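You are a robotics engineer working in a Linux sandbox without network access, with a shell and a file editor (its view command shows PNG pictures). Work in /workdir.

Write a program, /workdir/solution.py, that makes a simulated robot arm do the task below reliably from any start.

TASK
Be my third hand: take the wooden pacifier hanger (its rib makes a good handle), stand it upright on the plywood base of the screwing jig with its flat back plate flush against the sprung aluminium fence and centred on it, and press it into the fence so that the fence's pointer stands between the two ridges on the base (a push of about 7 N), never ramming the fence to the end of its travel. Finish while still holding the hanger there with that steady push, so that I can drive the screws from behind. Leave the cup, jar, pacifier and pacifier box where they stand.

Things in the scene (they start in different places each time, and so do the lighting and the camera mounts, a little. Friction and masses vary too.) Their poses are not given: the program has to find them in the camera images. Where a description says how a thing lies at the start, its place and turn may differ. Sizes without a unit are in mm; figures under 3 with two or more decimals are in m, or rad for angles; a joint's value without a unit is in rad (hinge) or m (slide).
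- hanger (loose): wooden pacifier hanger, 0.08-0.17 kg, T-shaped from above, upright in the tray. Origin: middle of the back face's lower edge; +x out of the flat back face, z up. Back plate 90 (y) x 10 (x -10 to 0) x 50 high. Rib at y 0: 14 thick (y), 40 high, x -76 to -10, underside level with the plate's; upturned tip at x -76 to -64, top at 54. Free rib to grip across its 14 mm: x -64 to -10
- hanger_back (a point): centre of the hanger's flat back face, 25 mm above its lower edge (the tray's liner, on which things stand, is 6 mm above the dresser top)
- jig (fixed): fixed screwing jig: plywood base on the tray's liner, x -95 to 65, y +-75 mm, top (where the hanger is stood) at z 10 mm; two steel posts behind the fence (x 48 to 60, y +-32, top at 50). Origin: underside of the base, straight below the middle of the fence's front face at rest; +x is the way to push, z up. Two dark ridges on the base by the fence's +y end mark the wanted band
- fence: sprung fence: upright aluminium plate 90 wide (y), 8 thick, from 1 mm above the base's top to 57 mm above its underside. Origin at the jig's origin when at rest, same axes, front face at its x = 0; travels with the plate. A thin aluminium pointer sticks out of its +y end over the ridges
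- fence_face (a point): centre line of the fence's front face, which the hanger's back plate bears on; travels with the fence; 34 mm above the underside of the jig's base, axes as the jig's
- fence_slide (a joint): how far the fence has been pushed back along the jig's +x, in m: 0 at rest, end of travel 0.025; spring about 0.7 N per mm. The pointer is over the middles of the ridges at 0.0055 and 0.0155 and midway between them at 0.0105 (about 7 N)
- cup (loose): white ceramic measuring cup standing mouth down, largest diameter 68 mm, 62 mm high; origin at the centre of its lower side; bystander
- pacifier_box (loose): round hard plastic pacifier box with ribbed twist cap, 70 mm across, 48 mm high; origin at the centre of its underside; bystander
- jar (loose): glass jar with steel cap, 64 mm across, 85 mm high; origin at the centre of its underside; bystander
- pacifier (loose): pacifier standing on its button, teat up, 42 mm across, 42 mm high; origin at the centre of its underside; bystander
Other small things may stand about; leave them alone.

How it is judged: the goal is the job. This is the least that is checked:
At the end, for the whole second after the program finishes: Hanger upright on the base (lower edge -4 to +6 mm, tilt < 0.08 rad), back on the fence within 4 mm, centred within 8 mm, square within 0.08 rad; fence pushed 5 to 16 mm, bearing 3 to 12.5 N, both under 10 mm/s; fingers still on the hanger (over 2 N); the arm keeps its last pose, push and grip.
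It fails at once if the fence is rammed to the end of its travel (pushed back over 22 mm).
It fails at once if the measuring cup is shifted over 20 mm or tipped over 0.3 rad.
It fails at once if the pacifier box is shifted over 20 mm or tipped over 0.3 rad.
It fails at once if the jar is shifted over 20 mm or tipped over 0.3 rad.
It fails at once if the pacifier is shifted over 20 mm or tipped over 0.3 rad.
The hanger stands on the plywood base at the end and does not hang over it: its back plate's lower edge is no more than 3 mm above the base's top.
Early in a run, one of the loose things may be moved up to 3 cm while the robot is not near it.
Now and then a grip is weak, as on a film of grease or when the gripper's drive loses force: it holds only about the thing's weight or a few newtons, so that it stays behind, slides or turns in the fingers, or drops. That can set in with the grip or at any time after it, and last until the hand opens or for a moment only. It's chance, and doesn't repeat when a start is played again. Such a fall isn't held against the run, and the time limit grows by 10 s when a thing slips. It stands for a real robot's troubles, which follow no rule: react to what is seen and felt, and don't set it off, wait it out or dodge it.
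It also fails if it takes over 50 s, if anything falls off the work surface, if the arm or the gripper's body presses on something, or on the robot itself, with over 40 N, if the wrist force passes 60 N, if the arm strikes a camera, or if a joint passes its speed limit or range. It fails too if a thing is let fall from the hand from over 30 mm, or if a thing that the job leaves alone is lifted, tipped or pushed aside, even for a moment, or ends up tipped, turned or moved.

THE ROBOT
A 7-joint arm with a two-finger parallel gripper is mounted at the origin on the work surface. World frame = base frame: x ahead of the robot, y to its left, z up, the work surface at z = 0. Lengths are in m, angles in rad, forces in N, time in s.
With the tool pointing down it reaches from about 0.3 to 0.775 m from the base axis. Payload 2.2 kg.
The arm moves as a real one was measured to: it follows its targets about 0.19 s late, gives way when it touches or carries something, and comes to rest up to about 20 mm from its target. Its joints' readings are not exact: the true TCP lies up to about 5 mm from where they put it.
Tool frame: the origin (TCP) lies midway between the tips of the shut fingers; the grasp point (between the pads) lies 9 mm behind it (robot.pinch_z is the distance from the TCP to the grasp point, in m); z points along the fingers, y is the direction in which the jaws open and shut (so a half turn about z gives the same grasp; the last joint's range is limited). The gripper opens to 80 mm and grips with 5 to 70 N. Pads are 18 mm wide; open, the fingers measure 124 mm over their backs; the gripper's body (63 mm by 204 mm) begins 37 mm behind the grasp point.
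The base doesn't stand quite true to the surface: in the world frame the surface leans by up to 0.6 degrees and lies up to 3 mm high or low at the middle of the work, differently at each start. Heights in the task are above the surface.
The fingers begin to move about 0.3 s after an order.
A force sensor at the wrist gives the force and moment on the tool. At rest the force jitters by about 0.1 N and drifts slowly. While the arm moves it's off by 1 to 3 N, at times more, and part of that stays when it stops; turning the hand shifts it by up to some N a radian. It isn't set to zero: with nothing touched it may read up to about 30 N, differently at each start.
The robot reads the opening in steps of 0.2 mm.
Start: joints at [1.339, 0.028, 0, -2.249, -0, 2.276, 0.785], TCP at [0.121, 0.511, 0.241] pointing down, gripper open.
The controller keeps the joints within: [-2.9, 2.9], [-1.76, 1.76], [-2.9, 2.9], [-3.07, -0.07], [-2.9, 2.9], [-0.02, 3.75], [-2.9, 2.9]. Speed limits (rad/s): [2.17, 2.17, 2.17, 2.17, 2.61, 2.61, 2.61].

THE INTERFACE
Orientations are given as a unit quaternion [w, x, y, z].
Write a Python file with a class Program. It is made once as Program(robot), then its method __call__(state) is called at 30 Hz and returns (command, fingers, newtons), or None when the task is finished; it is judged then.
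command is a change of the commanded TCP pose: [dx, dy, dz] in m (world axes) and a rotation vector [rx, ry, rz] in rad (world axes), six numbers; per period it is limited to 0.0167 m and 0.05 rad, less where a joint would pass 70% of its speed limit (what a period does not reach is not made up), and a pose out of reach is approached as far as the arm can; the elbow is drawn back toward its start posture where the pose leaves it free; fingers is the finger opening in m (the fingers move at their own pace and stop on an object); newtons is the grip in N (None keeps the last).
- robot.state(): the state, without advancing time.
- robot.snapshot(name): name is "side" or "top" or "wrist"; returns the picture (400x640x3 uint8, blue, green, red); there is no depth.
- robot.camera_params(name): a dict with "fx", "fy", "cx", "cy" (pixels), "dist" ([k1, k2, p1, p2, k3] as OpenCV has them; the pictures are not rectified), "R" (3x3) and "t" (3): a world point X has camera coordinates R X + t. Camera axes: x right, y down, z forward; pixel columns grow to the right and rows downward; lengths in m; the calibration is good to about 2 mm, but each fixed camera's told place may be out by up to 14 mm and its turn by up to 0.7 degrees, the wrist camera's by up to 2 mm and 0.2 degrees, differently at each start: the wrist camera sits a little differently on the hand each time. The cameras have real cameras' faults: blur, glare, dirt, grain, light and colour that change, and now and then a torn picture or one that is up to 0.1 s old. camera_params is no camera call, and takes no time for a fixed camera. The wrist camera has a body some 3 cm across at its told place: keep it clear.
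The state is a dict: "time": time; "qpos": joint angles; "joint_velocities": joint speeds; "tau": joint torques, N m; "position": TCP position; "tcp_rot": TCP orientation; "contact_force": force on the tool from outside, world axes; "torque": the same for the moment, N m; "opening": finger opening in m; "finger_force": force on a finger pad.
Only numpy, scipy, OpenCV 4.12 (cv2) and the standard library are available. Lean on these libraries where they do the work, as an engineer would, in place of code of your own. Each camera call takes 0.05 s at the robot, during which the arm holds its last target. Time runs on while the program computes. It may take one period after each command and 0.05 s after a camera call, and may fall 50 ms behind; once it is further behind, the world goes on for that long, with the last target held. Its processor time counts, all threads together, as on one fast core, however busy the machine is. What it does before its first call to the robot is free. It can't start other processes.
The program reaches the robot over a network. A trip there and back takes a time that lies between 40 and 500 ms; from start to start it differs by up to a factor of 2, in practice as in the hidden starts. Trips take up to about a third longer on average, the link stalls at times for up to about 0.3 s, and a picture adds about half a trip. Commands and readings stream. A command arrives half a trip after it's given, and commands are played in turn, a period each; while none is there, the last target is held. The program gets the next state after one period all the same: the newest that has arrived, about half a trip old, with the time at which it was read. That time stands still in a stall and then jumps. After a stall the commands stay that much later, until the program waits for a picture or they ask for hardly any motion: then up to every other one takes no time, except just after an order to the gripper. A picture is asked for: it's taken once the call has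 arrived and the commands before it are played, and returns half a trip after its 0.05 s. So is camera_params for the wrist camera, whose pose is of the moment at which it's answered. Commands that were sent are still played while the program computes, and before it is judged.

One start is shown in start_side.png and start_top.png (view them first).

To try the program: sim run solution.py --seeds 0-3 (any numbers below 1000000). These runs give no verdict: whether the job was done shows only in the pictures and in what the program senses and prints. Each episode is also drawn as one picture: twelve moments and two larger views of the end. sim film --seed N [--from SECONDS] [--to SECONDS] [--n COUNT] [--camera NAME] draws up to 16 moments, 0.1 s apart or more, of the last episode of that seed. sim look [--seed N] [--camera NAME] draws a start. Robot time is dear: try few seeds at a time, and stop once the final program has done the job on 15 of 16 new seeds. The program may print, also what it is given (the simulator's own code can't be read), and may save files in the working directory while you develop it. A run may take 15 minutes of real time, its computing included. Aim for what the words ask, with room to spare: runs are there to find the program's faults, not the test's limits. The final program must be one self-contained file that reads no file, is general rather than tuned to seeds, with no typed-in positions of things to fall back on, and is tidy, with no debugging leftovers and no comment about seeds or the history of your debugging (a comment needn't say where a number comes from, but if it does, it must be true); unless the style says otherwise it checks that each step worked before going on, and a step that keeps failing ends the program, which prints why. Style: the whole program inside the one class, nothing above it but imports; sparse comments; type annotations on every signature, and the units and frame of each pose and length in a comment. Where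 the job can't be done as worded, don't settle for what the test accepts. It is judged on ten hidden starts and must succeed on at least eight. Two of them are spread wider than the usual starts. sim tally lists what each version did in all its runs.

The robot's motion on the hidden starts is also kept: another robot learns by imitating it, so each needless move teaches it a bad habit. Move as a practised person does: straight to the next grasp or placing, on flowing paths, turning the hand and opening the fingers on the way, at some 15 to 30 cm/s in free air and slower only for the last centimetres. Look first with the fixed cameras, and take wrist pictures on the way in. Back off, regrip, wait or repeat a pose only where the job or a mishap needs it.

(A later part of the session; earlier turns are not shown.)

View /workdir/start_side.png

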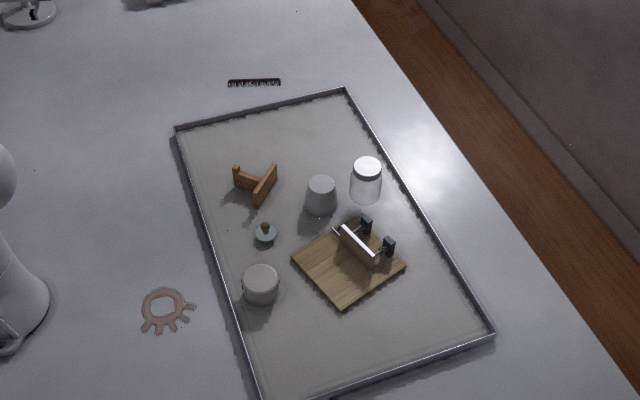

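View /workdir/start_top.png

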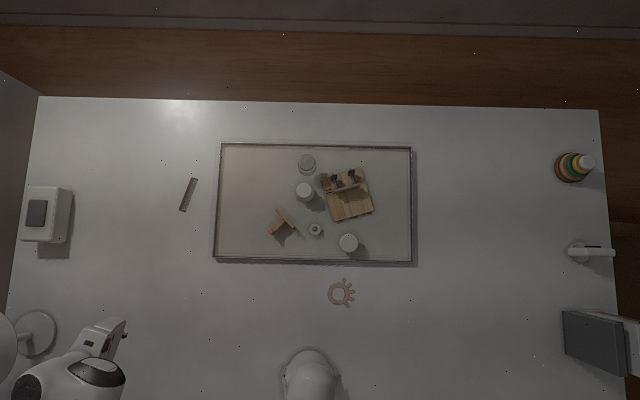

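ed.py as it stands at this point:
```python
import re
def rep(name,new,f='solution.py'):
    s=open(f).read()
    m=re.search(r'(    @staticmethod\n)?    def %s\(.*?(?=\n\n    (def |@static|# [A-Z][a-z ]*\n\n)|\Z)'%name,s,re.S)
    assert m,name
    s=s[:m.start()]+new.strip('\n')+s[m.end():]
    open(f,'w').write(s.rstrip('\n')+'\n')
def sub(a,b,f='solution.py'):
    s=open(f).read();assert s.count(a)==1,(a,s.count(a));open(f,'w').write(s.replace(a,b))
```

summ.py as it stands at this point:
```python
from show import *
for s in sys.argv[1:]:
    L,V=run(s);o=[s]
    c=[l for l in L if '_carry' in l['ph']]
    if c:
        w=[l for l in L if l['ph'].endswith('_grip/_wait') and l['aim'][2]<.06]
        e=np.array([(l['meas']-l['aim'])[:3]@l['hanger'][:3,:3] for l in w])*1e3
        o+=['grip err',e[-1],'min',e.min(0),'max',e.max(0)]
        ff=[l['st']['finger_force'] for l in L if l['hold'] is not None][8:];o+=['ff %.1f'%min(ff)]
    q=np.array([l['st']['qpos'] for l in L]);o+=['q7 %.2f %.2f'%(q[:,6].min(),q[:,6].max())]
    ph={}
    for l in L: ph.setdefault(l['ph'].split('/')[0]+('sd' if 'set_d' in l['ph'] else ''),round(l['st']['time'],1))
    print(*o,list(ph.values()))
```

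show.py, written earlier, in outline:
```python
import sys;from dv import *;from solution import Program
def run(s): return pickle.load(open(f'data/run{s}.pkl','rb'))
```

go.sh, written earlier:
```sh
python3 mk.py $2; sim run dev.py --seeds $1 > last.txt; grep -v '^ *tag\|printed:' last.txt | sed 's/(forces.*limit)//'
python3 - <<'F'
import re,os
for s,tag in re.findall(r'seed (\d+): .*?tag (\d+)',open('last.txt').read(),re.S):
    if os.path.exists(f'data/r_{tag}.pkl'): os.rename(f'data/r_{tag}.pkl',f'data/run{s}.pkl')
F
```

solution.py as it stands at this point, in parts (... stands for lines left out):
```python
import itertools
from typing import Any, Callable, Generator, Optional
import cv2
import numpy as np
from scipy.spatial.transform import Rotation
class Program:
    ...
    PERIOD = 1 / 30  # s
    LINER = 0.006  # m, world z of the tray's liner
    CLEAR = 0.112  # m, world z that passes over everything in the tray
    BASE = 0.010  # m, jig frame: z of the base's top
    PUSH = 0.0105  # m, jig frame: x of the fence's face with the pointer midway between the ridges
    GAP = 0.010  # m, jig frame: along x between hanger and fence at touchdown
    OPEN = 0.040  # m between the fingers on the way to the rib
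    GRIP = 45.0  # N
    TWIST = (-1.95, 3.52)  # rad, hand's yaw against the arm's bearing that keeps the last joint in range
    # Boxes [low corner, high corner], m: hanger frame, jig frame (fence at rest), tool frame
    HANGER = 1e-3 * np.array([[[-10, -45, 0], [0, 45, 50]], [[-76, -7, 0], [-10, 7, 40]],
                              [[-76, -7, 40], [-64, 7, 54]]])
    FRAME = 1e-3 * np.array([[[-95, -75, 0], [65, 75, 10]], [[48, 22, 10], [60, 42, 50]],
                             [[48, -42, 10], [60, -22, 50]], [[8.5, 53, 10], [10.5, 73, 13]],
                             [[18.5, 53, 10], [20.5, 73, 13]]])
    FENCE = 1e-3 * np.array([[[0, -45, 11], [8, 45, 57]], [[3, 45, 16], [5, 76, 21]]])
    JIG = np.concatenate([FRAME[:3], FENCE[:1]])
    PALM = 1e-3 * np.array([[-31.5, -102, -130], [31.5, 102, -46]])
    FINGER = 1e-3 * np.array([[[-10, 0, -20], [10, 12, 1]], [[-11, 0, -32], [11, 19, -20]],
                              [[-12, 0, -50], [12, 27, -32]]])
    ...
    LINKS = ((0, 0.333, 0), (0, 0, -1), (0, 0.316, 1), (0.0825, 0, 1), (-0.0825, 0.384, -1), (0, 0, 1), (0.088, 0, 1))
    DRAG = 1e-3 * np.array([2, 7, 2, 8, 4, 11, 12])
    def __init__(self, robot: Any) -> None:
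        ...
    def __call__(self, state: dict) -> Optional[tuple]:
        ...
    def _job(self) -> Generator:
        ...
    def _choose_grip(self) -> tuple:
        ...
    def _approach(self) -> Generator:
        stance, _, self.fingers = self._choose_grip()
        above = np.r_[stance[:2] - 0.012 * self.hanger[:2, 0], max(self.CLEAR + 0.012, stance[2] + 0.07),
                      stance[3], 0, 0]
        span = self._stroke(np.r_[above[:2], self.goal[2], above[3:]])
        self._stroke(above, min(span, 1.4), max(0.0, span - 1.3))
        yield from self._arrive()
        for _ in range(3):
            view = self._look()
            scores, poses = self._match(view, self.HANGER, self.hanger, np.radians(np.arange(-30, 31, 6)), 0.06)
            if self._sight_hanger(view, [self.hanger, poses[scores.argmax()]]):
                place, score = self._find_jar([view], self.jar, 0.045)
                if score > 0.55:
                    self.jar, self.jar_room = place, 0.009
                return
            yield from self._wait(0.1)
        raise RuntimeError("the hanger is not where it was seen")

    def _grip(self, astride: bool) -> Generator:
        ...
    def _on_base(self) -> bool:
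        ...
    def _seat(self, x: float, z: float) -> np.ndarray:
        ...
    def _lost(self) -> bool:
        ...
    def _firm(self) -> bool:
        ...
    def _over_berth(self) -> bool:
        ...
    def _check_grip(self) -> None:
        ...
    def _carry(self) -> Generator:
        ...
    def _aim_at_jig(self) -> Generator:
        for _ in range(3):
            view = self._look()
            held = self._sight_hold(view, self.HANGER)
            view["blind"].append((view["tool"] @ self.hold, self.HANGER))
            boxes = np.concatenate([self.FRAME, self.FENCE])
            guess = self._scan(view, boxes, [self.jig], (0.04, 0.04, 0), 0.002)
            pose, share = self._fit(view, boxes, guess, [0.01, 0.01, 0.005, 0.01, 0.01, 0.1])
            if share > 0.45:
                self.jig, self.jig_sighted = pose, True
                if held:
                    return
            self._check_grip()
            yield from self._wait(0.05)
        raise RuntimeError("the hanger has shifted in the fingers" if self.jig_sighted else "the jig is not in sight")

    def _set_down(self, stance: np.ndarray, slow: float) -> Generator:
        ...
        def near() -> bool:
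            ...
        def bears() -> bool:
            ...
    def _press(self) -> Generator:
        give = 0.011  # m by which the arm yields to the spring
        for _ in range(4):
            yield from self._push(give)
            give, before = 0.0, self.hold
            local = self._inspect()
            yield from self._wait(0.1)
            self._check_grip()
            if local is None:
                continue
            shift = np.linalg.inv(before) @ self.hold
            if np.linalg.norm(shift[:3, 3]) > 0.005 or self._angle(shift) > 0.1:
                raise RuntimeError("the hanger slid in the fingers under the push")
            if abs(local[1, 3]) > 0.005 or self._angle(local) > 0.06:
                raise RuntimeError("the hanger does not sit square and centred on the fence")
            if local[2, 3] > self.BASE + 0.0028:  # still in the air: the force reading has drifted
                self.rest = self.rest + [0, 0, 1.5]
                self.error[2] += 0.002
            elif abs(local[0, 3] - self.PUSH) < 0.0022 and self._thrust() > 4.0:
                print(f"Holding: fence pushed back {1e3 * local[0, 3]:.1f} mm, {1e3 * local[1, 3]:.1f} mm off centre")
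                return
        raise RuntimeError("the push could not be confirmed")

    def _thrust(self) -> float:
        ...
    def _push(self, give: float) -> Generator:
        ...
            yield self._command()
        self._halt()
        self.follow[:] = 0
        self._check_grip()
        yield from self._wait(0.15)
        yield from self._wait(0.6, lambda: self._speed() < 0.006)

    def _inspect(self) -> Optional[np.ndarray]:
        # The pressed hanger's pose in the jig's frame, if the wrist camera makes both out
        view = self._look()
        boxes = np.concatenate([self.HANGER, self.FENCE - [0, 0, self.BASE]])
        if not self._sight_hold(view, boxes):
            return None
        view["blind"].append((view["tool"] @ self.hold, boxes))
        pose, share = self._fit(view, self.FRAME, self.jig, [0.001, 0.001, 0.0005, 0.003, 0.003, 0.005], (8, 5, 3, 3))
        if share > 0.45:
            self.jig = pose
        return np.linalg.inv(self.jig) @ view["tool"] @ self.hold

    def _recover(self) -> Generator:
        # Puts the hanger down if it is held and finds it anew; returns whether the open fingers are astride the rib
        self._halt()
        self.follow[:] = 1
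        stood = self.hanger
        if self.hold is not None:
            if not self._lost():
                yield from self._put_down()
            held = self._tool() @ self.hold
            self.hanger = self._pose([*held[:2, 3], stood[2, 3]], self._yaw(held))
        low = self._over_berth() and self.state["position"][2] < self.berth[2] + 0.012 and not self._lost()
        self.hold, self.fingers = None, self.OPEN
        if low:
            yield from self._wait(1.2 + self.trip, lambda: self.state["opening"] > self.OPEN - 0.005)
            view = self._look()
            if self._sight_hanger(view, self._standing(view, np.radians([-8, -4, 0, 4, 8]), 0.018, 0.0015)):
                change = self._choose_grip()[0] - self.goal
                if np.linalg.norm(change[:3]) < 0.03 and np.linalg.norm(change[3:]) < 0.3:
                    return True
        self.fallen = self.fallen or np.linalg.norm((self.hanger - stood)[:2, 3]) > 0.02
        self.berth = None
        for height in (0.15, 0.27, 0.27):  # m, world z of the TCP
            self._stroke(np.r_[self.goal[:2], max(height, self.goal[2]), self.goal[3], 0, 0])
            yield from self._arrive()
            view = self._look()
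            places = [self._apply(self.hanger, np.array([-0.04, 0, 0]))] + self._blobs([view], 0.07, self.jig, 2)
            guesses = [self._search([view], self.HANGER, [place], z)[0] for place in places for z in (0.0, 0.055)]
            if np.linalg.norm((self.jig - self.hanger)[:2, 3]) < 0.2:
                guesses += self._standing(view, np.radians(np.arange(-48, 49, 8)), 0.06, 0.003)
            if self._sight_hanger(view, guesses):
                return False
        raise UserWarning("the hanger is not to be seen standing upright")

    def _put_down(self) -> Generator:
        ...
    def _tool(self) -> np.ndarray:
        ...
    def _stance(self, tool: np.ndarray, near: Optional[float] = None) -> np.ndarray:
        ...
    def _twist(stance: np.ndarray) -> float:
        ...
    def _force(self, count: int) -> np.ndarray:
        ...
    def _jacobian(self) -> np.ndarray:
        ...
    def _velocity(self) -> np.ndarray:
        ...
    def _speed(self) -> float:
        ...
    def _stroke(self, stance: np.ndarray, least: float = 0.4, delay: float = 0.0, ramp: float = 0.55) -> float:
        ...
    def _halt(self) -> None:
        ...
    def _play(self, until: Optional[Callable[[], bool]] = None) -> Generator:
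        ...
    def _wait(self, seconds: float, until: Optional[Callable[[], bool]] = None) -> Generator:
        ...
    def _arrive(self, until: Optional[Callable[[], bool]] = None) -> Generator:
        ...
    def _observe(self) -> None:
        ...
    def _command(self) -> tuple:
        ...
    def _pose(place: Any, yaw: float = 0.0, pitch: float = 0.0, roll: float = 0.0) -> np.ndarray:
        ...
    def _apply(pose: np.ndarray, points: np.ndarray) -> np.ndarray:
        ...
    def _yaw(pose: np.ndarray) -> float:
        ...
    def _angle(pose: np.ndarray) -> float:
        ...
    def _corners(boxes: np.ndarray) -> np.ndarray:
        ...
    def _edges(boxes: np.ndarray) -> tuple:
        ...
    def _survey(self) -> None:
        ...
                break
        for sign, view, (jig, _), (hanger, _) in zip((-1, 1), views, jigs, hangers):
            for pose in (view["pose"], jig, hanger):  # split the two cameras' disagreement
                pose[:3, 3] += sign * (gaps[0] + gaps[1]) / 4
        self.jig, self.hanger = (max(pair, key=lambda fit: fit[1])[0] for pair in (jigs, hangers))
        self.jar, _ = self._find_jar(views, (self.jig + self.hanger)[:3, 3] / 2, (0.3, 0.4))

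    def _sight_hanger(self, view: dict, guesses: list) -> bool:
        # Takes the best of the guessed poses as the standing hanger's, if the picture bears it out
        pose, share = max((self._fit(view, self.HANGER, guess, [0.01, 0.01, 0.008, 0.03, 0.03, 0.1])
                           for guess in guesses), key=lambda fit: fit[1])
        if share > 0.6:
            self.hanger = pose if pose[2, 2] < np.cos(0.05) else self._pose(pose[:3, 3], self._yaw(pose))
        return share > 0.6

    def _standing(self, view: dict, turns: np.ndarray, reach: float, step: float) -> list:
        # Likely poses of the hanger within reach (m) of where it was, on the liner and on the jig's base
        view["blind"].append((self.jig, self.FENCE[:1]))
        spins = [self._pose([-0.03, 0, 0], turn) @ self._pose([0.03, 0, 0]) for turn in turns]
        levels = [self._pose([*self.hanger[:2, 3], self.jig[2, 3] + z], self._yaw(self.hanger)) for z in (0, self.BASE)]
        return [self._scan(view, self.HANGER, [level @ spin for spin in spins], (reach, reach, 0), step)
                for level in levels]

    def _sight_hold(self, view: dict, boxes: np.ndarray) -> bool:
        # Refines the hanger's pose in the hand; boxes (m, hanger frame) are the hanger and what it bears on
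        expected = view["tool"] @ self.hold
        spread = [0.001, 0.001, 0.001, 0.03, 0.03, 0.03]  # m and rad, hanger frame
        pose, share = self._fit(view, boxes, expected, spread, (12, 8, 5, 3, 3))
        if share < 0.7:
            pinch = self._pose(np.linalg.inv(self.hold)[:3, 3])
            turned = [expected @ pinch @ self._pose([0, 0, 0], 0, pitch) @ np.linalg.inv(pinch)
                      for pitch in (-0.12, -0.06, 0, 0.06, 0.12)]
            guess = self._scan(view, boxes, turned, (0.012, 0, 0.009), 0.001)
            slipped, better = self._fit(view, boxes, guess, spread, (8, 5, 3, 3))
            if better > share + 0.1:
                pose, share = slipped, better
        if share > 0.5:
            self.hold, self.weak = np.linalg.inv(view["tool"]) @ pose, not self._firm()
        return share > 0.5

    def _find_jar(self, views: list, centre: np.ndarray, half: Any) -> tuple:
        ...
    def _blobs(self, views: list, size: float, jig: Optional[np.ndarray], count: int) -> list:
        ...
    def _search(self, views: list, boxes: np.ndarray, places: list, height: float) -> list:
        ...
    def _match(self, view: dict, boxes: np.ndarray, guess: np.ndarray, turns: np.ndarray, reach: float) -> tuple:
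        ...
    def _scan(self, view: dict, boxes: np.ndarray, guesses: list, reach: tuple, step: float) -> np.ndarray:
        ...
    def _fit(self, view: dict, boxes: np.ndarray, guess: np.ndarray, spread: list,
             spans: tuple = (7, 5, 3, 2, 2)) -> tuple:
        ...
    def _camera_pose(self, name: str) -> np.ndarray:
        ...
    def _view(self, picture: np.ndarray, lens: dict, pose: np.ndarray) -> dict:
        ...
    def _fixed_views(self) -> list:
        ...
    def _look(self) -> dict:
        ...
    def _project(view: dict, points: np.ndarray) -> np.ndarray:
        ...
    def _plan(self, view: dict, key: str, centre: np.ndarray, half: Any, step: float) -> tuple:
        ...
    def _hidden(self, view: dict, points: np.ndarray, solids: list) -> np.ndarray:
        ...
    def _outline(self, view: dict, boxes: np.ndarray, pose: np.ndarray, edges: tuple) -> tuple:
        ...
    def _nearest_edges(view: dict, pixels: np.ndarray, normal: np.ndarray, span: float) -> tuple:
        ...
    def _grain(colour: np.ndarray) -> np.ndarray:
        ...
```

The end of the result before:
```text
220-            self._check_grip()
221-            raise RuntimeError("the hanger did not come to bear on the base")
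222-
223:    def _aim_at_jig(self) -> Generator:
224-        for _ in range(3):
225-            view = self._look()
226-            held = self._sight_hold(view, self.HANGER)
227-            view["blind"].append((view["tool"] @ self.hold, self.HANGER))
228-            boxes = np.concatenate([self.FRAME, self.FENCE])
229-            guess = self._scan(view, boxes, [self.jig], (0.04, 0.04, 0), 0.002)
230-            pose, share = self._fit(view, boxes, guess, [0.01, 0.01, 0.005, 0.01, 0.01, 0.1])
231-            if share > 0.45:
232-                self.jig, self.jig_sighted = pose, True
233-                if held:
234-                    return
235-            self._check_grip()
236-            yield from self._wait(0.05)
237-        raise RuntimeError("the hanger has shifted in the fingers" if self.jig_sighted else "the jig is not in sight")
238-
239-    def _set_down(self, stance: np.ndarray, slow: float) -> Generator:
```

```bash
cd /workdir; sed -i 's/UserWarning/LookupError/' solution.py; python3 - <<'E'
from ed import *
sub('''        for _ in range(3):
            view = self._look()
            held = self._sight_hold(view, self.HANGER)''','''        for least in self.SHARES:
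            view = self._look()
            held = self._sight_hold(view, self.HANGER, least)''')
sub('''            if share > 0.45:
                self.jig, self''','''            if share > least - 0.05:
                self.jig, self''')
sub('''        for _ in range(3):
            view = self._look()
            scores''','''        for least in self.SHARES:
            view = self._look()
            scores''')
sub("[self.hanger, poses[scores.argmax()]])","[self.hanger, poses[scores.argmax()]], least + 0.05)")
sub("0.018, 0.0015)):","0.018, 0.0015), 0.6):")
sub("self._sight_hanger(view, guesses):","self._sight_hanger(view, guesses, 0.6):")
sub("guesses: list) -> bool:\n        # Takes the best of the guessed poses as the standing hanger's, if the picture bears it out","guesses: list, least: float) -> bool:\n        # Takes the best of the guessed poses as the standing hanger's, if the least share of its edges shows")
sub("        if share > 0.6:","        if share > least:");sub("return share > 0.6","return share > least")
sub("boxes: np.ndarray) -> bool:\n        # Refines","boxes: np.ndarray, least: float) -> bool:\n        # Refines")
sub("        if share > 0.5:","        if share > least:");sub("return share > 0.5","return share > least")
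sub('''        for _ in range(4):
            yield from self._push(give)''','''        for least in self.SHARES + self.SHARES[-1:]:
            yield from self._push(give)''')
sub("self._inspect()\n","self._inspect(least)\n");sub("def _inspect(self)","def _inspect(self, least: float)");sub("self._sight_hold(view, boxes)","self._sight_hold(view, boxes, least)")
sub("    # Boxes [low","    SHARES = (0.55, 0.46, 0.38)  # of a thing's edges that must show, picture by picture: the lens may be dirty\n    # Boxes [low")
E
cat >> summ.py <<'E'
    print('      shares',[[round(max(f[3] for f in r['fits'] if len(f[0])==n and f[0][0,0,0]==x),2) for n,x in dict.fromkeys((len(f[0]),f[0][0,0,0]) for f in r['fits'])] for r in V])
E
bash go.sh 100-115 | grep -v drawn; python3 summ.py $(seq 100 115)
cat > fin.py <<'E'
from show import *
I=[]
for s in sys.argv[1:]:
    r=run(s)[1][-1];im=r['pic'];im=np.clip(im*(115/im.mean()),0,255).astype('u1')[20:380,100:540].copy();cv2.putText(im,s,(5,20),0,.7,(0,255,255),2);I.append(im)
cv2.imwrite('m.png',tile(I,4))
E
python3 fin.py $(seq 100 115)
```

View /workdir/m.png

```text
seed 100: ran (14.49 s, 0.4 s of it while the program computed)
  peaks : {'wrist_N': 9.37, 'joint_speed': 0.4}
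    Holding: fence pushed back 8.6 mm, -1.6 mm off centre
seed 101: ran (14.67 s, 0.39 s of it while the program computed)
  peaks : {'wrist_N': 9.75, 'joint_speed': 0.29}
    Holding: fence pushed back 9.1 mm, -0.1 mm off centre
seed 102: ran (14.65 s, 0.48 s of it while the program computed)
  peaks : {'wrist_N': 11.5, 'joint_speed': 0.38}
    Holding: fence pushed back 9.1 mm, -1.4 mm off centre
seed 103: ran (16.5 s, 0.5 s of it while the program computed)
  peaks : {'wrist_N': 9.37, 'joint_speed': 0.52}
    Holding: fence pushed back 9.8 mm, 0.3 mm off centre
seed 104: ran (15.19 s, 0.47 s of it while the program computed)
  peaks : {'wrist_N': 10.04, 'joint_speed': 0.54}
    Holding: fence pushed back 10.5 mm, -0.2 mm off centre
seed 105: ran (14.87 s, 0.44 s of it while the program computed)
  peaks : {'wrist_N': 10.36, 'joint_speed': 0.41}
    Holding: fence pushed back 10.3 mm, 0.8 mm off centre
seed 106: ran (14.81 s, 0.41 s of it while the program computed)
  peaks : {'wrist_N': 9.09, 'joint_speed': 0.53}
    Holding: fence pushed back 10.2 mm, -1.5 mm off centre
seed 107: ran (16.77 s, 0.47 s of it while the program computed)
  peaks : {'wrist_N': 9.11, 'joint_speed': 0.41}
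    Holding: fence pushed back 10.6 mm, -1.2 mm off centre
seed 108: ran (14.45 s, 0.37 s of it while the program computed)
  peaks : {'wrist_N': 9.97, 'joint_speed': 0.55}
    Holding: fence pushed back 9.2 mm, -0.8 mm off centre
seed 109: ran (14.42 s, 0.42 s of it while the program computed)
  peaks : {'wrist_N': 9.86, 'joint_speed': 0.31}
    Holding: fence pushed back 8.6 mm, 0.5 mm off centre
seed 110: ran (14.7 s, 0.5 s of it while the program computed)
  peaks : {'wrist_N': 10.74, 'joint_speed': 0.36}
    Holding: fence pushed back 9.2 mm, 1.1 mm off centre
seed 111: ran (15.01 s, 0.37 s of it while the program computed)
  peaks : {'wrist_N': 9.95, 'joint_speed': 0.42}
    Holding: fence pushed back 9.1 mm, 0.5 mm off centre
seed 112: ran (19.08 s, 0.49 s of it while the program computed)
  peaks : {'wrist_N': 9.63, 'joint_speed': 0.42}
    Holding: fence pushed back 11.2 mm, 2.4 mm off centre
seed 113: ran (16.62 s, 1.11 s of it while the program computed)
  peaks : {'wrist_N': 10.23, 'joint_speed': 0.38}
    Holding: fence pushed back 9.1 mm, -1.8 mm off centre
seed 114: ran (16.46 s, 0.48 s of it while the program computed)
  peaks : {'wrist_N': 9.63, 'joint_speed': 0.59}
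    Holding: fence pushed back 8.8 mm, 1.2 mm off centre
seed 115: ran (13.94 s, 0.43 s of it while the program computed)
  peaks : {'wrist_N': 10.05, 'joint_speed': 0.31}
    Holding: fence pushed back 9.9 mm, 0.6 mm off centre
16 run
100 grip err [-0.4  0.3  2. ] min [-3.8 -1.8  2. ] max [0.1 0.4 4.6] ff 44.9 q7 0.79 1.40 [0.0, 4.6, 6.9, 9.5, 11.5, 13.1]
      shares [[0.93, 0.81], [0.77, 0.85], [0.77], [0.86, 0.75], [0.74, 0.9]]
101 grip err [-0.2  1.   0.4] min [-8.2 -1.2  0.4] max [-0.2  1.4  6. ] ff 44.8 q7 0.48 1.16 [0.0, 3.4, 5.7, 8.2, 10.5, 13.3]
      shares [[0.91, 0.78], [0.77, 0.91], [0.83], [0.99, 0.77], [0.82, 0.81], [0.79, 0.84]]
102 grip err [-2.   1.2  2. ] min [-5.3 -1.2  2. ] max [-1.1  1.3  5.8] ff 45.0 q7 0.79 1.70 [0.0, 4.2, 6.6, 9.2, 11.3, 13.3]
      shares [[0.93, 0.9], [0.72, 0.88], [0.84], [0.81, 0.69], [0.73, 0.77]]
103 grip err [ 0.8 -2.  -3.7] min [ 0.8 -2.  -4.7] max [ 2.9  1.4 -3.7] ff 25.8 q7 -1.52 0.79 [0.0, 3.4, 5.8, 9.4, 11.7, 15.1]
      shares [[0.96, 0.87], [0.7, 0.87], [0.98], [0.96, 0.83], [0.74, 0.82], [0.77, 0.89]]
104 grip err [-0.2 -0.   1.5] min [-3.2 -0.   1.5] max [-0.2  2.4  4.2] ff 45.0 q7 -0.89 1.42 [0.0, 4.3, 6.5, 9.6, 11.6, 13.8]
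      shares [[0.95, 0.91], [0.92, 0.93], [0.89], [0.86, 0.74], [0.79, 0.83]]
105 grip err [-0.7  0.   1.2] min [-5.1 -0.1  1.2] max [-0.6  0.8  5. ] ff 44.9 q7 0.14 1.04 [0.0, 4.5, 6.7, 9.4, 11.4, 13.5]
      shares [[0.94, 0.71], [0.49, 0.92], [0.99], [0.98, 0.84], [0.77, 0.86]]
106 grip err [-3.9  3.   0.5] min [-3.9 -1.8 -5. ] max [1.8 3.1 0.5] ff 44.9 q7 -2.56 0.79 [0.0, 4.0, 6.4, 9.7, 11.8, 13.4]
      shares [[0.88, 0.88], [0.7, 0.96], [0.93], [0.93, 0.68], [0.87, 0.96]]
107 grip err [-5.  -0.4 -0.3] min [-5.  -0.4 -3.5] max [-0.2  0.5 -0.3] ff 44.8 q7 -2.19 0.86 [0.0, 4.9, 7.3, 11.9, 13.8, 15.4]
      shares [[0.91, 0.77], [0.7, 0.98], [0.91], [0.9, 0.71], [0.78, 0.96]]
108 grip err [-0.7  0.4  2. ] min [-0.7  0.4  2. ] max [3.2 3.  4.9] ff 44.9 q7 -0.83 1.07 [0.0, 4.4, 6.5, 9.3, 11.4, 13.1]
      shares [[0.96, 0.85], [0.83, 0.97], [0.88], [0.97, 0.75], [0.83, 0.86]]
109 grip err [ 0.1 -0.4  1.2] min [-4.1 -0.4  1.2] max [0.6 1.2 4. ] ff 44.7 q7 0.14 0.79 [0.1, 3.6, 5.9, 8.9, 11.1, 13.1]
      shares [[0.9, 0.86], [0.81, 0.78], [0.83], [0.97, 0.75], [0.84, 0.84]]
110 grip err [-0.6  0.  -2.6] min [-0.6  0.  -4.3] max [ 3.5  4.7 -2.6] ff 44.9 q7 -1.30 0.79 [0.0, 4.0, 6.3, 9.4, 11.6, 13.3]
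      shares [[0.93, 0.99], [0.52, 0.9], [0.89], [0.97, 0.79], [0.78, 0.85]]
111 grip err [-1.   0.2  2.6] min [-3.3  0.2  2.6] max [0.5 3.6 6.8] ff 44.9 q7 -0.42 1.01 [0.1, 4.6, 6.9, 9.9, 12.1, 13.7]
      shares [[0.96, 0.85], [0.82, 0.89], [0.9], [0.95, 0.78], [0.82, 0.84]]
112 grip err [-1.2  0.4 -2.3] min [-1.2  0.4 -2.4] max [1.  1.3 0.4] ff 44.9 q7 -1.74 0.86 [0.0, 4.6, 7.0, 11.0, 13.2, 17.7]
      shares [[0.94, 0.79], [0.9, 0.99], [0.87], [0.84, 0.71], [0.77, 0.95], [0.8, 0.96]]
113 grip err [-1.   1.3  1.4] min [-4.3 -1.   1.4] max [-0.7  1.7  4.1] ff 45.0 q7 0.79 1.52 [0.0, 5.3, 7.7, 10.4, 12.3, 15.3]
      shares [[0.94, 0.83], [0.48, 0.93], [0.94, 0.82], [0.48, 0.93], [0.94, 0.83], [0.48, 0.93], [0.94], [1.0, 0.78], [0.66, 0.89], [0.66, 0.89]]
114 grip err [-3.4  1.5 -1.9] min [-3.4 -0.7 -5.1] max [ 1.8  1.6 -1.9] ff 44.6 q7 -2.81 0.79 [0.0, 4.0, 6.2, 10.6, 12.6, 15.1]
      shares [[0.97, 0.98], [0.79, 0.87], [0.88], [0.93, 0.83], [0.77, 0.86], [0.8, 0.83]]
115 grip err [-0.1 -0.4  1.4] min [-3.7 -0.5  1.4] max [0.1 1.1 3.7] ff 44.9 q7 -0.08 0.79 [0.0, 3.6, 5.7, 8.0, 10.1, 12.6]
      shares [[0.97, 0.91], [0.82, 0.83], [0.92], [0.99, 0.82], [0.87, 0.91]]
```

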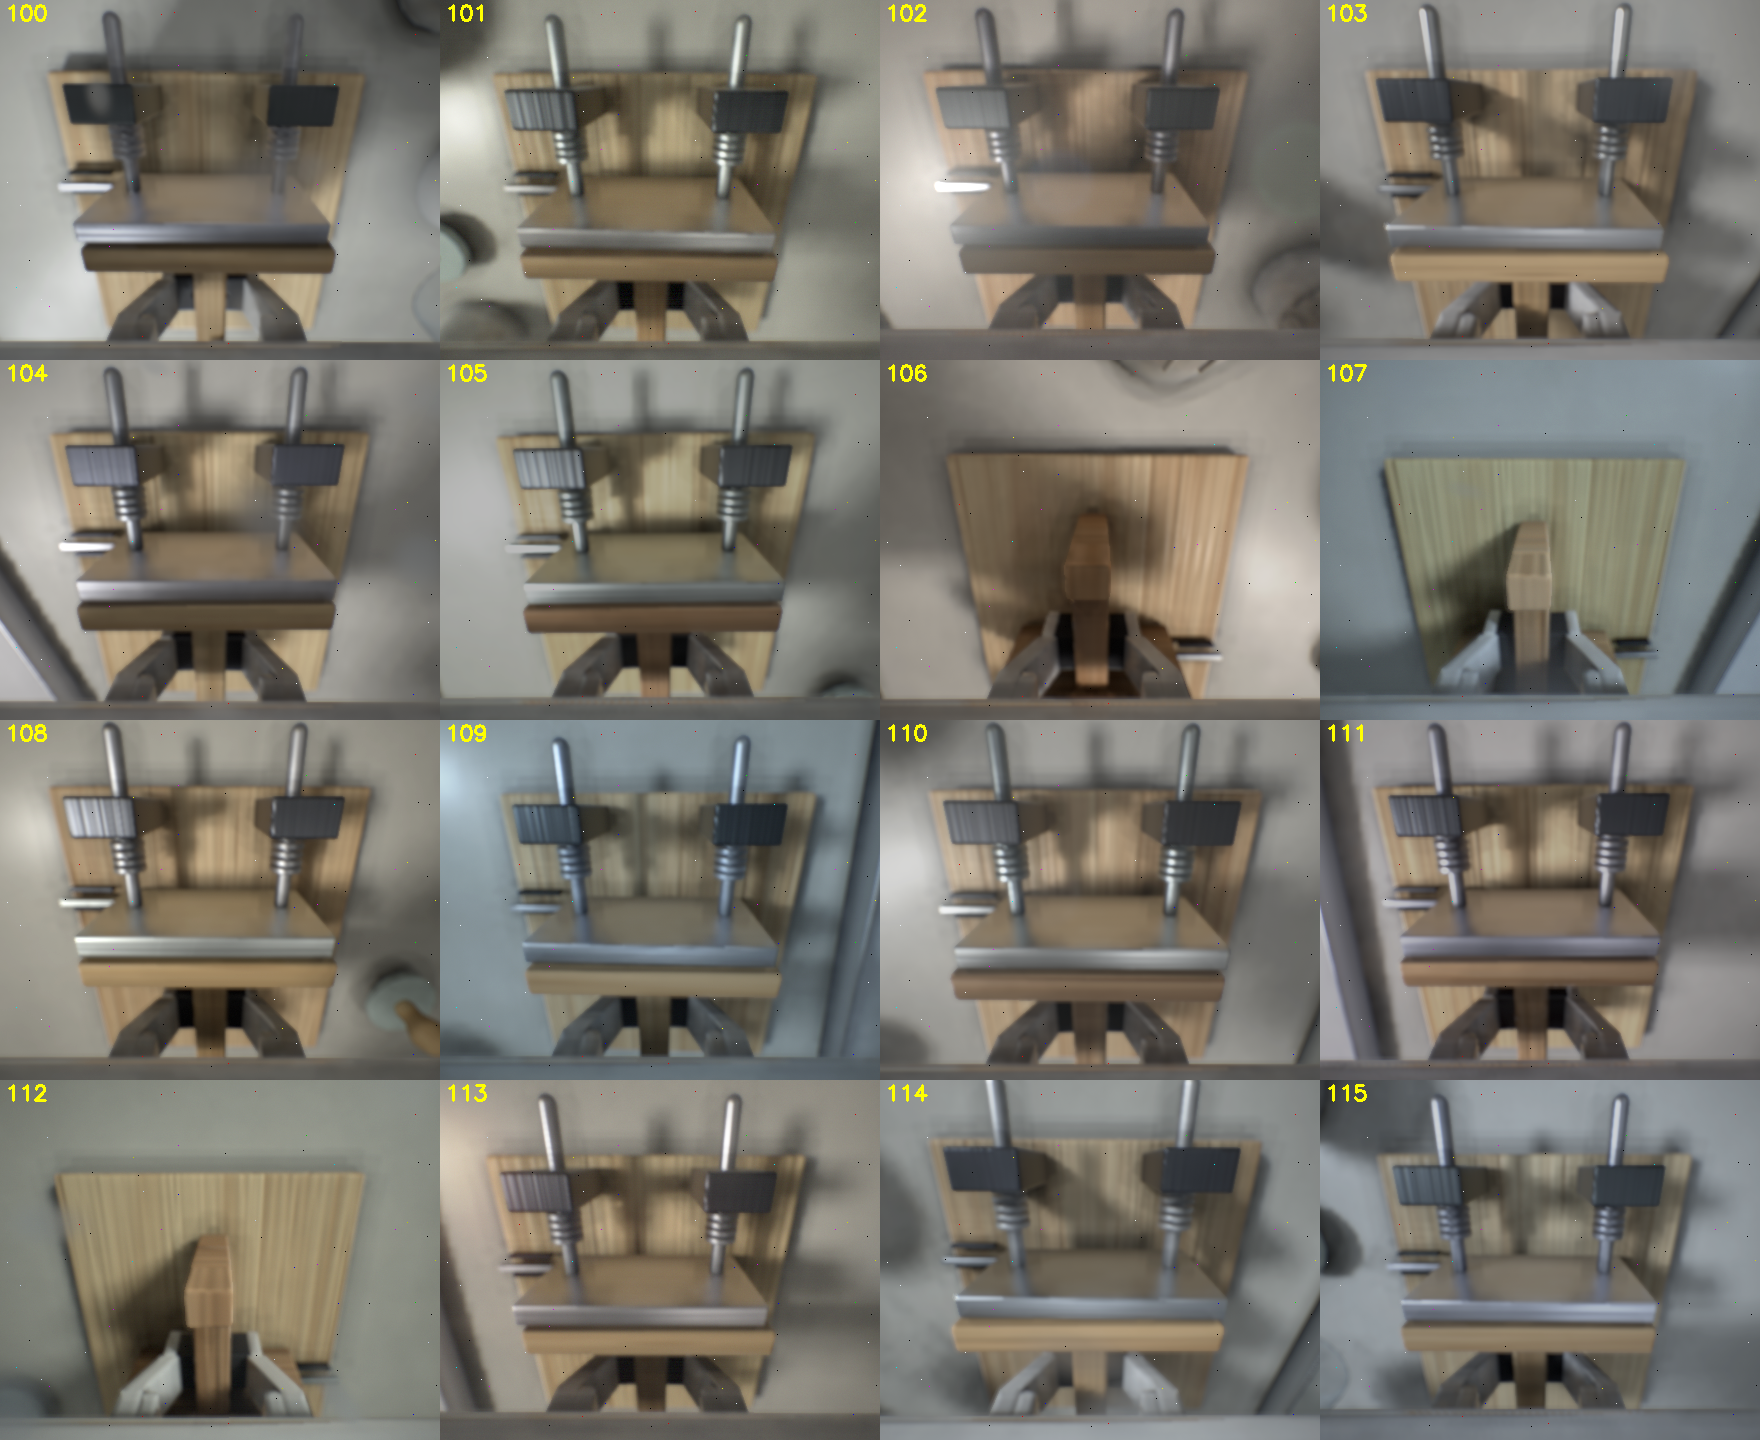

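```bash
cd /workdir; python3 - <<'E'
from show import *
for s in range(100,116):
    L,V=run(s);d=np.array([l['st']['qpos'][6]-(np.pi/4-P._twist(l['meas'])) for l in L]);tw=np.array([P._twist(l['meas']) for l in L])
    g=[i for i,l in enumerate(L) if '_grip' in l['ph']]
    o=[s,'dq7 %.2f %.2f at hover %.2f end %.2f tw %.2f %.2f'%(d.min(),d.max(),d[g[0]],d[-1],tw.min(),tw.max())]
    for r in V:
        H=[f for f in r['fits'] if len(f[0])==5 and f[0][0,0,0]>-.05];J=[f for f in r['fits'] if len(f[0])==5 and f[0][0,0,0]<-.05]
        if J: o+=[vec(np.linalg.inv(J[-1][2])@max(H,key=lambda f:f[3])[2])]
    print(*o,'F',(L[-1]['st']['contact_force']-[l for l in L if 'set_down' in l['ph']][0]['st']['contact_force'])@L[-1]['jig'][:3,:3])
E
python3 show.py log 112 13 18 4 | cut -c1-160;  python3 show.py log 103 5.6 7 2 | cut -c1-160
```

```text
100 dq7 -0.16 0.11 at hover -0.16 end 0.04 tw -0.68 0.00 [ 8.6 -1.6  8.7  0.4  0.  -1.1] F [-9.  -1.6  4.6]
101 dq7 -0.11 0.01 at hover -0.11 end -0.05 tw -0.44 0.26 [ 8.   0.   9.4 -0.2  0.3  0.1] [ 9.1 -0.1  9.9 -0.4  0.3  0.3] F [-8.3  0.8  3.3]
102 dq7 -0.13 0.11 at hover -0.09 end 0.02 tw -1.03 0.00 [ 9.1 -1.4  8.1  0.4 -0.1 -0.7] F [-9.7 -0.3  8. ]
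103 dq7 -0.18 0.00 at hover -0.08 end -0.09 tw -0.00 2.23 [ 7.  -0.1  8.3  0.  -0.7 -0.4] [ 9.8  0.3  9.1 -0.3 -0.   0. ] F [-8.7  0.9  4.6]
104 dq7 -0.22 0.23 at hover -0.18 end -0.00 tw -0.65 1.46 [10.5 -0.2  8.7  0.5  0.3 -0.5] F [-9.1 -1.6  4.9]
105 dq7 -0.17 0.13 at hover -0.16 end 0.00 tw -0.27 0.49 [10.3  0.8  8.4  0.2  0.2 -0.4] F [-10.6  -1.2   5.5]
106 dq7 -0.11 0.07 at hover -0.11 end 0.05 tw -0.00 3.41 [10.2 -1.5  8.6  0.4  0.9 -1.1] F [-7.8  0.8  7.1]
107 dq7 -0.18 0.18 at hover -0.18 end 0.04 tw -0.08 3.01 [10.6 -1.2 10.3  0.1  0.6  0.5] F [-8.2 -0.4  5.5]
108 dq7 -0.18 0.13 at hover -0.18 end -0.02 tw -0.34 1.44 [ 9.2 -0.8  8.7 -0.2  0.1  0.1] F [-8.  -1.8  5.8]
109 dq7 -0.12 0.02 at hover -0.11 end -0.08 tw -0.00 0.54 [ 8.6  0.5  9.7 -0.4  0.2  0.2] F [-8.8  1.4  6.8]
110 dq7 -0.14 0.01 at hover -0.10 end -0.07 tw -0.00 2.00 [ 9.2  1.1  8.3  0.1 -0.1 -0.3] F [-9.3  1.5  6.6]
111 dq7 -0.18 0.16 at hover -0.18 end 0.01 tw -0.24 1.04 [ 9.1  0.5  8.4  0.1  0.  -0.4] F [-8.6 -1.8  6.3]
112 dq7 -0.16 0.15 at hover -0.15 end 0.02 tw -0.04 2.55 [13.  -0.5  8.4  0.3  0.8 -0.7] [11.2  2.4  8.4  0.1  0.7 -0.9] F [-5.8 -2.   3.4]
113 dq7 -0.12 0.10 at hover -0.12 end 0.03 tw -0.82 0.00 [ 5.7 -2.7  8.2 -0.2  3.4  0.1] [ 9.7 -1.5  6.6 -0.1 -1.4 -0.1] F [-9.1 -2.3  4.9]
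114 dq7 -0.15 0.01 at hover -0.09 end -0.06 tw -0.00 3.53 [ 7.9  1.3 10.3 -0.7  0.7  0.7] [ 8.8  1.2 10.5 -0.8  0.8  1.1] F [-7.4  2.1  4.5]
115 dq7 -0.13 0.03 at hover -0.12 end -0.07 tw -0.00 0.75 [ 9.9  0.6 10.  -0.3  0.3  0.5] F [-9.4  2.3  4.6]
13.03 _carry/_set_down/_play [580.8 169.1  23.  161.   -0.3   0.1] [-0.3  0.   9.2 -0.5  0.1  0.2] e [-4.1 -1.  -3.1] F [-0.1  0.1 -0.6] 13.9 44.9
13.16 _carry/_set_down/_play [580.8 169.1  20.1 161.   -0.3   0.1] [-0.4 -0.   9.  -0.2  0.   0.1] e [-4.1 -1.  -2.9] F [-1.   0.2  0.4] 13.9 44.9
13.29 _press/_push [580.9 169.   27.  161.   -0.3   0.1] [0.4 0.2 1.9 0.  0.1 0.1] e [-4.1 -1.  -2.9] F [-1.2 -0.4  2.3] 13.9 44.9
13.43 _press/_push [582.3 168.6  27.  161.   -0.3   0.1] [-0.7  0.7  1.8  0.   0.2  0.1] e [-3.9 -1.  -3.1] F [-2.1 -0.6  3.8] 13.9 44.9
13.57 _press/_push [585.6 167.4  27.  161.   -0.3   0.1] [-3.4  1.9  2.1  0.1  0.2  0. ] e [-3.7 -0.9 -3.1] F [-0.6  0.2  0.4] 13.9 44.9
13.69 _press/_push [590.5 165.8  27.  161.   -0.3   0.1] [-8.1  3.4  2.1  0.3  0.2 -0. ] e [-3.6 -0.8 -2.5] F [-0.8  0.4  0.9] 13.9 44.9
13.83 _press/_push [595.4 164.1  27.  161.   -0.3   0.1] [-12.    3.6   2.1   0.6   0.2  -0. ] e [-5.4 -0.2 -2. ] F [-1.   0.1  1.3] 13.9 44.9
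13.97 _press/_push [598.8 163.   27.  161.   -0.3   0.1] [-11.7   2.    2.1   0.6   0.3  -0.1] e [-7.6  0.3 -1.6] F [-0.9  0.6  1.4] 13.9 44.9
14.09 _press/_push [600.1 162.6  27.  161.   -0.3   0.1] [-8.7  0.2  2.1  0.5  0.3 -0.1] e [-9.9  0.8 -1.3] F [-3.1  0.8  3.1] 13.9 44.9
14.22 _press/_push [600.2 162.5  27.  161.   -0.3   0.1] [-6.2 -0.6  2.2  0.4 -0.1  0. ] e [-12.2   1.2  -1.5] F [-5.   1.2  4. ] 13.9 44.9
14.36 _press/_push [600.2 162.5  27.  161.   -0.3   0.1] [-4.7 -1.   2.2  0.3 -0.4  0.1] e [-13.7   1.3  -2. ] F [-7.   1.5  4.4] 13.9 44.9
14.49 _press/_push [600.2 162.5  27.  161.   -0.3   0.1] [-3.7 -1.2  2.2  0.3 -0.6  0.3] e [-14.3   1.1  -2.6] F [-7.8  1.2  4.2] 13.9 44.9
14.63 _press/_push [600.2 162.5  27.  161.   -0.3   0.1] [-3.  -1.2  2.3  0.3 -0.7  0.3] e [-15.2   0.9  -3.2] F [-8.4  1.2  4. ] 13.9 44.9
14.76 _press/_push [600.2 162.5  27.  161.   -0.3   0.1] [-2.9 -1.2  2.3  0.3 -0.8  0.4] e [-16.2   0.9  -3.7] F [-8.5  0.7  4.1] 13.9 44.9
14.88 _press/_push [600.2 162.5  27.  161.   -0.3   0.1] [-2.6 -1.2  2.3  0.3 -0.9  0.4] e [-17.    0.7  -4.2] F [-8.3  0.9  3.8] 13.9 44.9
14.88 _press/_push [600.2 162.5  27.  161.   -0.3   0.1] [-2.6 -1.2  2.3  0.3 -0.9  0.4] e [-17.5   0.9  -4.6] F [-8.3  0.9  3.8] 13.9 44.9
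15.17 _press/_push [600.2 162.5  27.  161.   -0.3   0.1] [-1.9 -1.1  2.4  0.3 -1.   0.5] e [-18.2   0.6  -5.1] F [-8.6  0.7  3.6] 13.9 44.9
15.30 _press/_push [600.2 162.5  27.  161.   -0.3   0.1] [-1.8 -1.2  2.4  0.3 -1.   0.5] e [-18.9   0.5  -5.4] F [-8.9  0.7  3.5] 13.9 44.9
15.43 _press/_push/_wait [600.2 162.5  27.  161.   -0.3   0.1] [-1.7 -1.1  2.4  0.3 -1.1  0.5] e [-19.3   0.4  -5.8] F [-9.   0.9  3.2] 13.9 44.9
15.56 _press/_wait [600.2 162.5  27.  161.   -0.3   0.1] [-0.6 -0.8  2.5  0.3 -1.2  0.6] e [-19.3   0.4  -5.8] F [-9.   1.   3.3] 13.9 44.9
16.07 _press/_push [600.2 162.5  27.  161.   -0.3   0.1] [-0.5 -0.8  2.5  0.3 -1.2  0.6] e [-19.5   0.2  -5.9] F [-9.4  0.8  3.1] 13.9 44.9
16.19 _press/_push [598.7 162.7  27.  161.   -0.3   0.1] [ 1.  -1.   2.5  0.3 -1.2  0.6] e [-19.6   0.   -6.1] F [-9.6  0.9  3.2] 13.9 44.9
16.22 _press/_push [597.2 162.9  27.  161.   -0.3   0.1] [ 2.5 -1.2  2.5  0.3 -1.2  0.6] e [-19.6   0.   -6.3] F [-9.6  0.8  3.4] 13.9 44.9
16.47 _press/_push [597.1 163.   27.  161.   -0.3   0.1] [ 2.5 -1.2  2.5  0.3 -1.2  0.6] e [-19.2  -0.3  -6.6] F [-9.3  0.3  3.9] 13.9 44.9
16.60 _press/_push [597.1 163.   27.  161.   -0.3   0.1] [ 2.5 -1.2  2.4  0.3 -1.2  0.6] e [-18.   -0.8  -7. ] F [-9.  -0.   4.1] 13.9 44.9
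16.73 _press/_push [597.1 163.   27.  161.   -0.3   0.1] [ 2.5 -1.1  2.4  0.2 -1.2  0.7] e [-16.9  -1.2  -7.5] F [-8.7 -0.1  4.3] 13.9 44.9
16.87 _press/_push [597.1 163.   27.  161.   -0.3   0.1] [ 2.5 -1.   2.4  0.2 -1.2  0.7] e [-15.9  -1.6  -8.1] F [-8.1 -0.2  3.3] 13.9 44.9
17.00 _press/_push/_wait [597.1 163.   27.  161.   -0.3   0.1] [ 2.3 -0.1  2.4  0.2 -1.2  0.7] e [-15.5  -1.7  -8.3] F [-8.   0.4  2.5] 13.9 44.9
17.12 _press/_push/_wait [597.1 163.   27.  161.   -0.3   0.1] [ 2.1  0.9  2.5  0.2 -1.2  0.6] e [-15.5  -1.7  -8.3] F [-7.2  0.2  2.5] 13.9 44.9
17.26 _press/_wait [597.1 163.   27.  161.   -0.3   0.1] [ 1.7  2.4  2.5  0.1 -1.2  0.7] e [-15.5  -1.7  -8.3] F [-6.7 -0.2  2.3] 13.9 44.9
5.61 _grip/_wait [560.  242.8  22.2 150.2   0.    0. ] [ 0.3  2.1 -3.7  0.4 -0.2 -0.1] e [-3.8 -0.3 -4.3] F [-0.1  0.6 -0.2] 34.7 0.0
5.61 _grip/_wait [560.  242.8  22.2 150.2   0.    0. ] [ 0.3  2.1 -3.7  0.4 -0.2 -0.1] e [-3.8 -0.3 -4.3] F [-0.1  0.6 -0.2] 34.7 0.0
5.61 _grip/_wait [560.  242.8  22.2 150.2   0.    0. ] [ 0.3  2.1 -3.7  0.4 -0.2 -0.1] e [-3.8 -0.3 -4.3] F [-0.1  0.6 -0.2] 34.7 0.0
5.61 _grip/_wait [560.  242.8  22.2 150.2   0.    0. ] [ 0.3  2.1 -3.7  0.4 -0.2 -0.1] e [-3.8 -0.3 -4.3] F [-0.1  0.6 -0.2] 34.7 0.0
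5.88 _carry/_arrive/_play [560.  242.8  22.5 150.2   0.    0. ] [ 2.4  0.8 -3.   0.1  0.1 -0.3] e [-3.3 -0.2 -4.7] F [-0.5  0.7 -0.6] 13.9 44.9
5.95 _carry/_arrive/_play [560.  242.8  24.4 150.2   0.    0. ] [ 2.4  0.7 -4.9  0.1  0.1 -0.3] e [-2.9 -0.1 -5.2] F [-0.5  0.5 -0.7] 13.9 44.9
6.02 _carry/_arrive/_play [560.  242.8  29.3 150.2   0.    0. ] [ 2.5  0.7 -9.8  0.1  0.1 -0.3] e [-2.6 -0.  -5.5] F [-0.6  0.3  0.1] 13.9 38.1
6.05 _carry/_arrive/_play [560.  242.8  37.9 150.2   0.    0. ] [  2.5   0.8 -18.4   0.1   0.1  -0.3] e [-2.5  0.  -5.6] F [-0.6  0.4 -0.3] 13.9 28.3
6.15 _carry/_arrive/_play [560.  242.8  50.  150.2   0.    0. ] [  2.4   0.8 -30.5   0.1   0.1  -0.3] e [-2.2  0.1 -6. ] F [-0.5  0.5 -0.4] 13.9 25.8
6.22 _carry/_arrive/_play [560.  242.8  64.8 150.2   0.    0. ] [  2.4   0.9 -45.3   0.1   0.1  -0.3] e [-2.1  0.2 -6.1] F [-0.6  0.4 -0.4] 13.9 25.8
6.28 _carry/_arrive/_play [560.  242.8  80.9 150.2   0.    0. ] [  2.4   0.9 -61.3   0.1   0.1  -0.3] e [-2.   0.2 -6.2] F [-0.6  0.5 -0.7] 13.9 25.8
6.35 _carry/_arrive/_play [560.  242.8  96.5 150.2   0.    0. ] [  2.5   0.8 -76.8   0.1   0.1  -0.3] e [-1.9  0.2 -6.3] F [-0.4  0.7 -1.2] 13.9 25.8
6.42 _carry/_arrive/_play [560.  242.8 110.1 150.2   0.    0. ] [  3.    0.8 -89.4   0.1   0.2  -0.3] e [-1.8  0.3 -6.3] F [-0.4  0.8 -1.7] 13.9 25.8
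6.48 _carry/_arrive/_play [560.  242.6 120.5 150.2  -0.    0. ] [  3.8   1.1 -96.8   0.3   0.3  -0.3] e [-1.7  0.3 -6.3] F [ 0.4  0.7 -2.5] 13.9 25.8
6.55 _carry/_arrive/_play [559.7 241.4 127.2 149.8  -0.    0. ] [  4.9   2.7 -97.5   0.7   0.4  -0.2] e [-1.6  0.3 -6.3] F [ 0.   0.7 -3.1] 13.9 25.8
6.62 _carry/_arrive/_play [559.1 238.3 130.5 148.8  -0.    0. ] [  6.7   6.7 -90.9   1.8   0.3  -0.2] e [-1.5  0.3 -6.4] F [-0.6  0.3 -3.7] 13.9 25.8
6.68 _carry/_arrive/_play [557.9 232.6 131.4 146.9  -0.    0. ] [  9.1  13.4 -78.2   3.6   0.3  -0.3] e [-1.4  0.4 -6.4] F [-0.2 -0.1 -2.1] 13.9 25.8
6.75 _carry/_arrive/_play [556.2 224.2 131.5 144.2  -0.    0. ] [ 12.1  22.8 -61.8   6.4   0.2  -0.3] e [-1.3  0.4 -6.4] F [-0.8 -1.2 -0.7] 13.9 25.8
6.82 _carry/_arrive/_play [554.  213.2 131.5 140.6  -0.    0. ] [ 15.2  34.7 -44.3   9.9   0.1  -0.4] e [-1.1  0.4 -6.5] F [-1.3 -0.5 -0.8] 13.9 25.8
6.88 _carry/_arrive/_play [551.3 200.1 131.5 136.4  -0.    0. ] [ 18.2  48.1 -27.7  14.1   0.1  -0.6] e [-1.   0.3 -6.7] F [-0.2  1.1  0.3] 13.9 25.8
6.95 _carry/_arrive/_play [548.3 185.7 131.5 131.7  -0.    0. ] [ 20.7  62.1 -13.8  18.5   0.1  -0.7] e [-0.8  0.3 -6.9] F [ 0.7  1.5 -0.6] 13.9 25.8
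```

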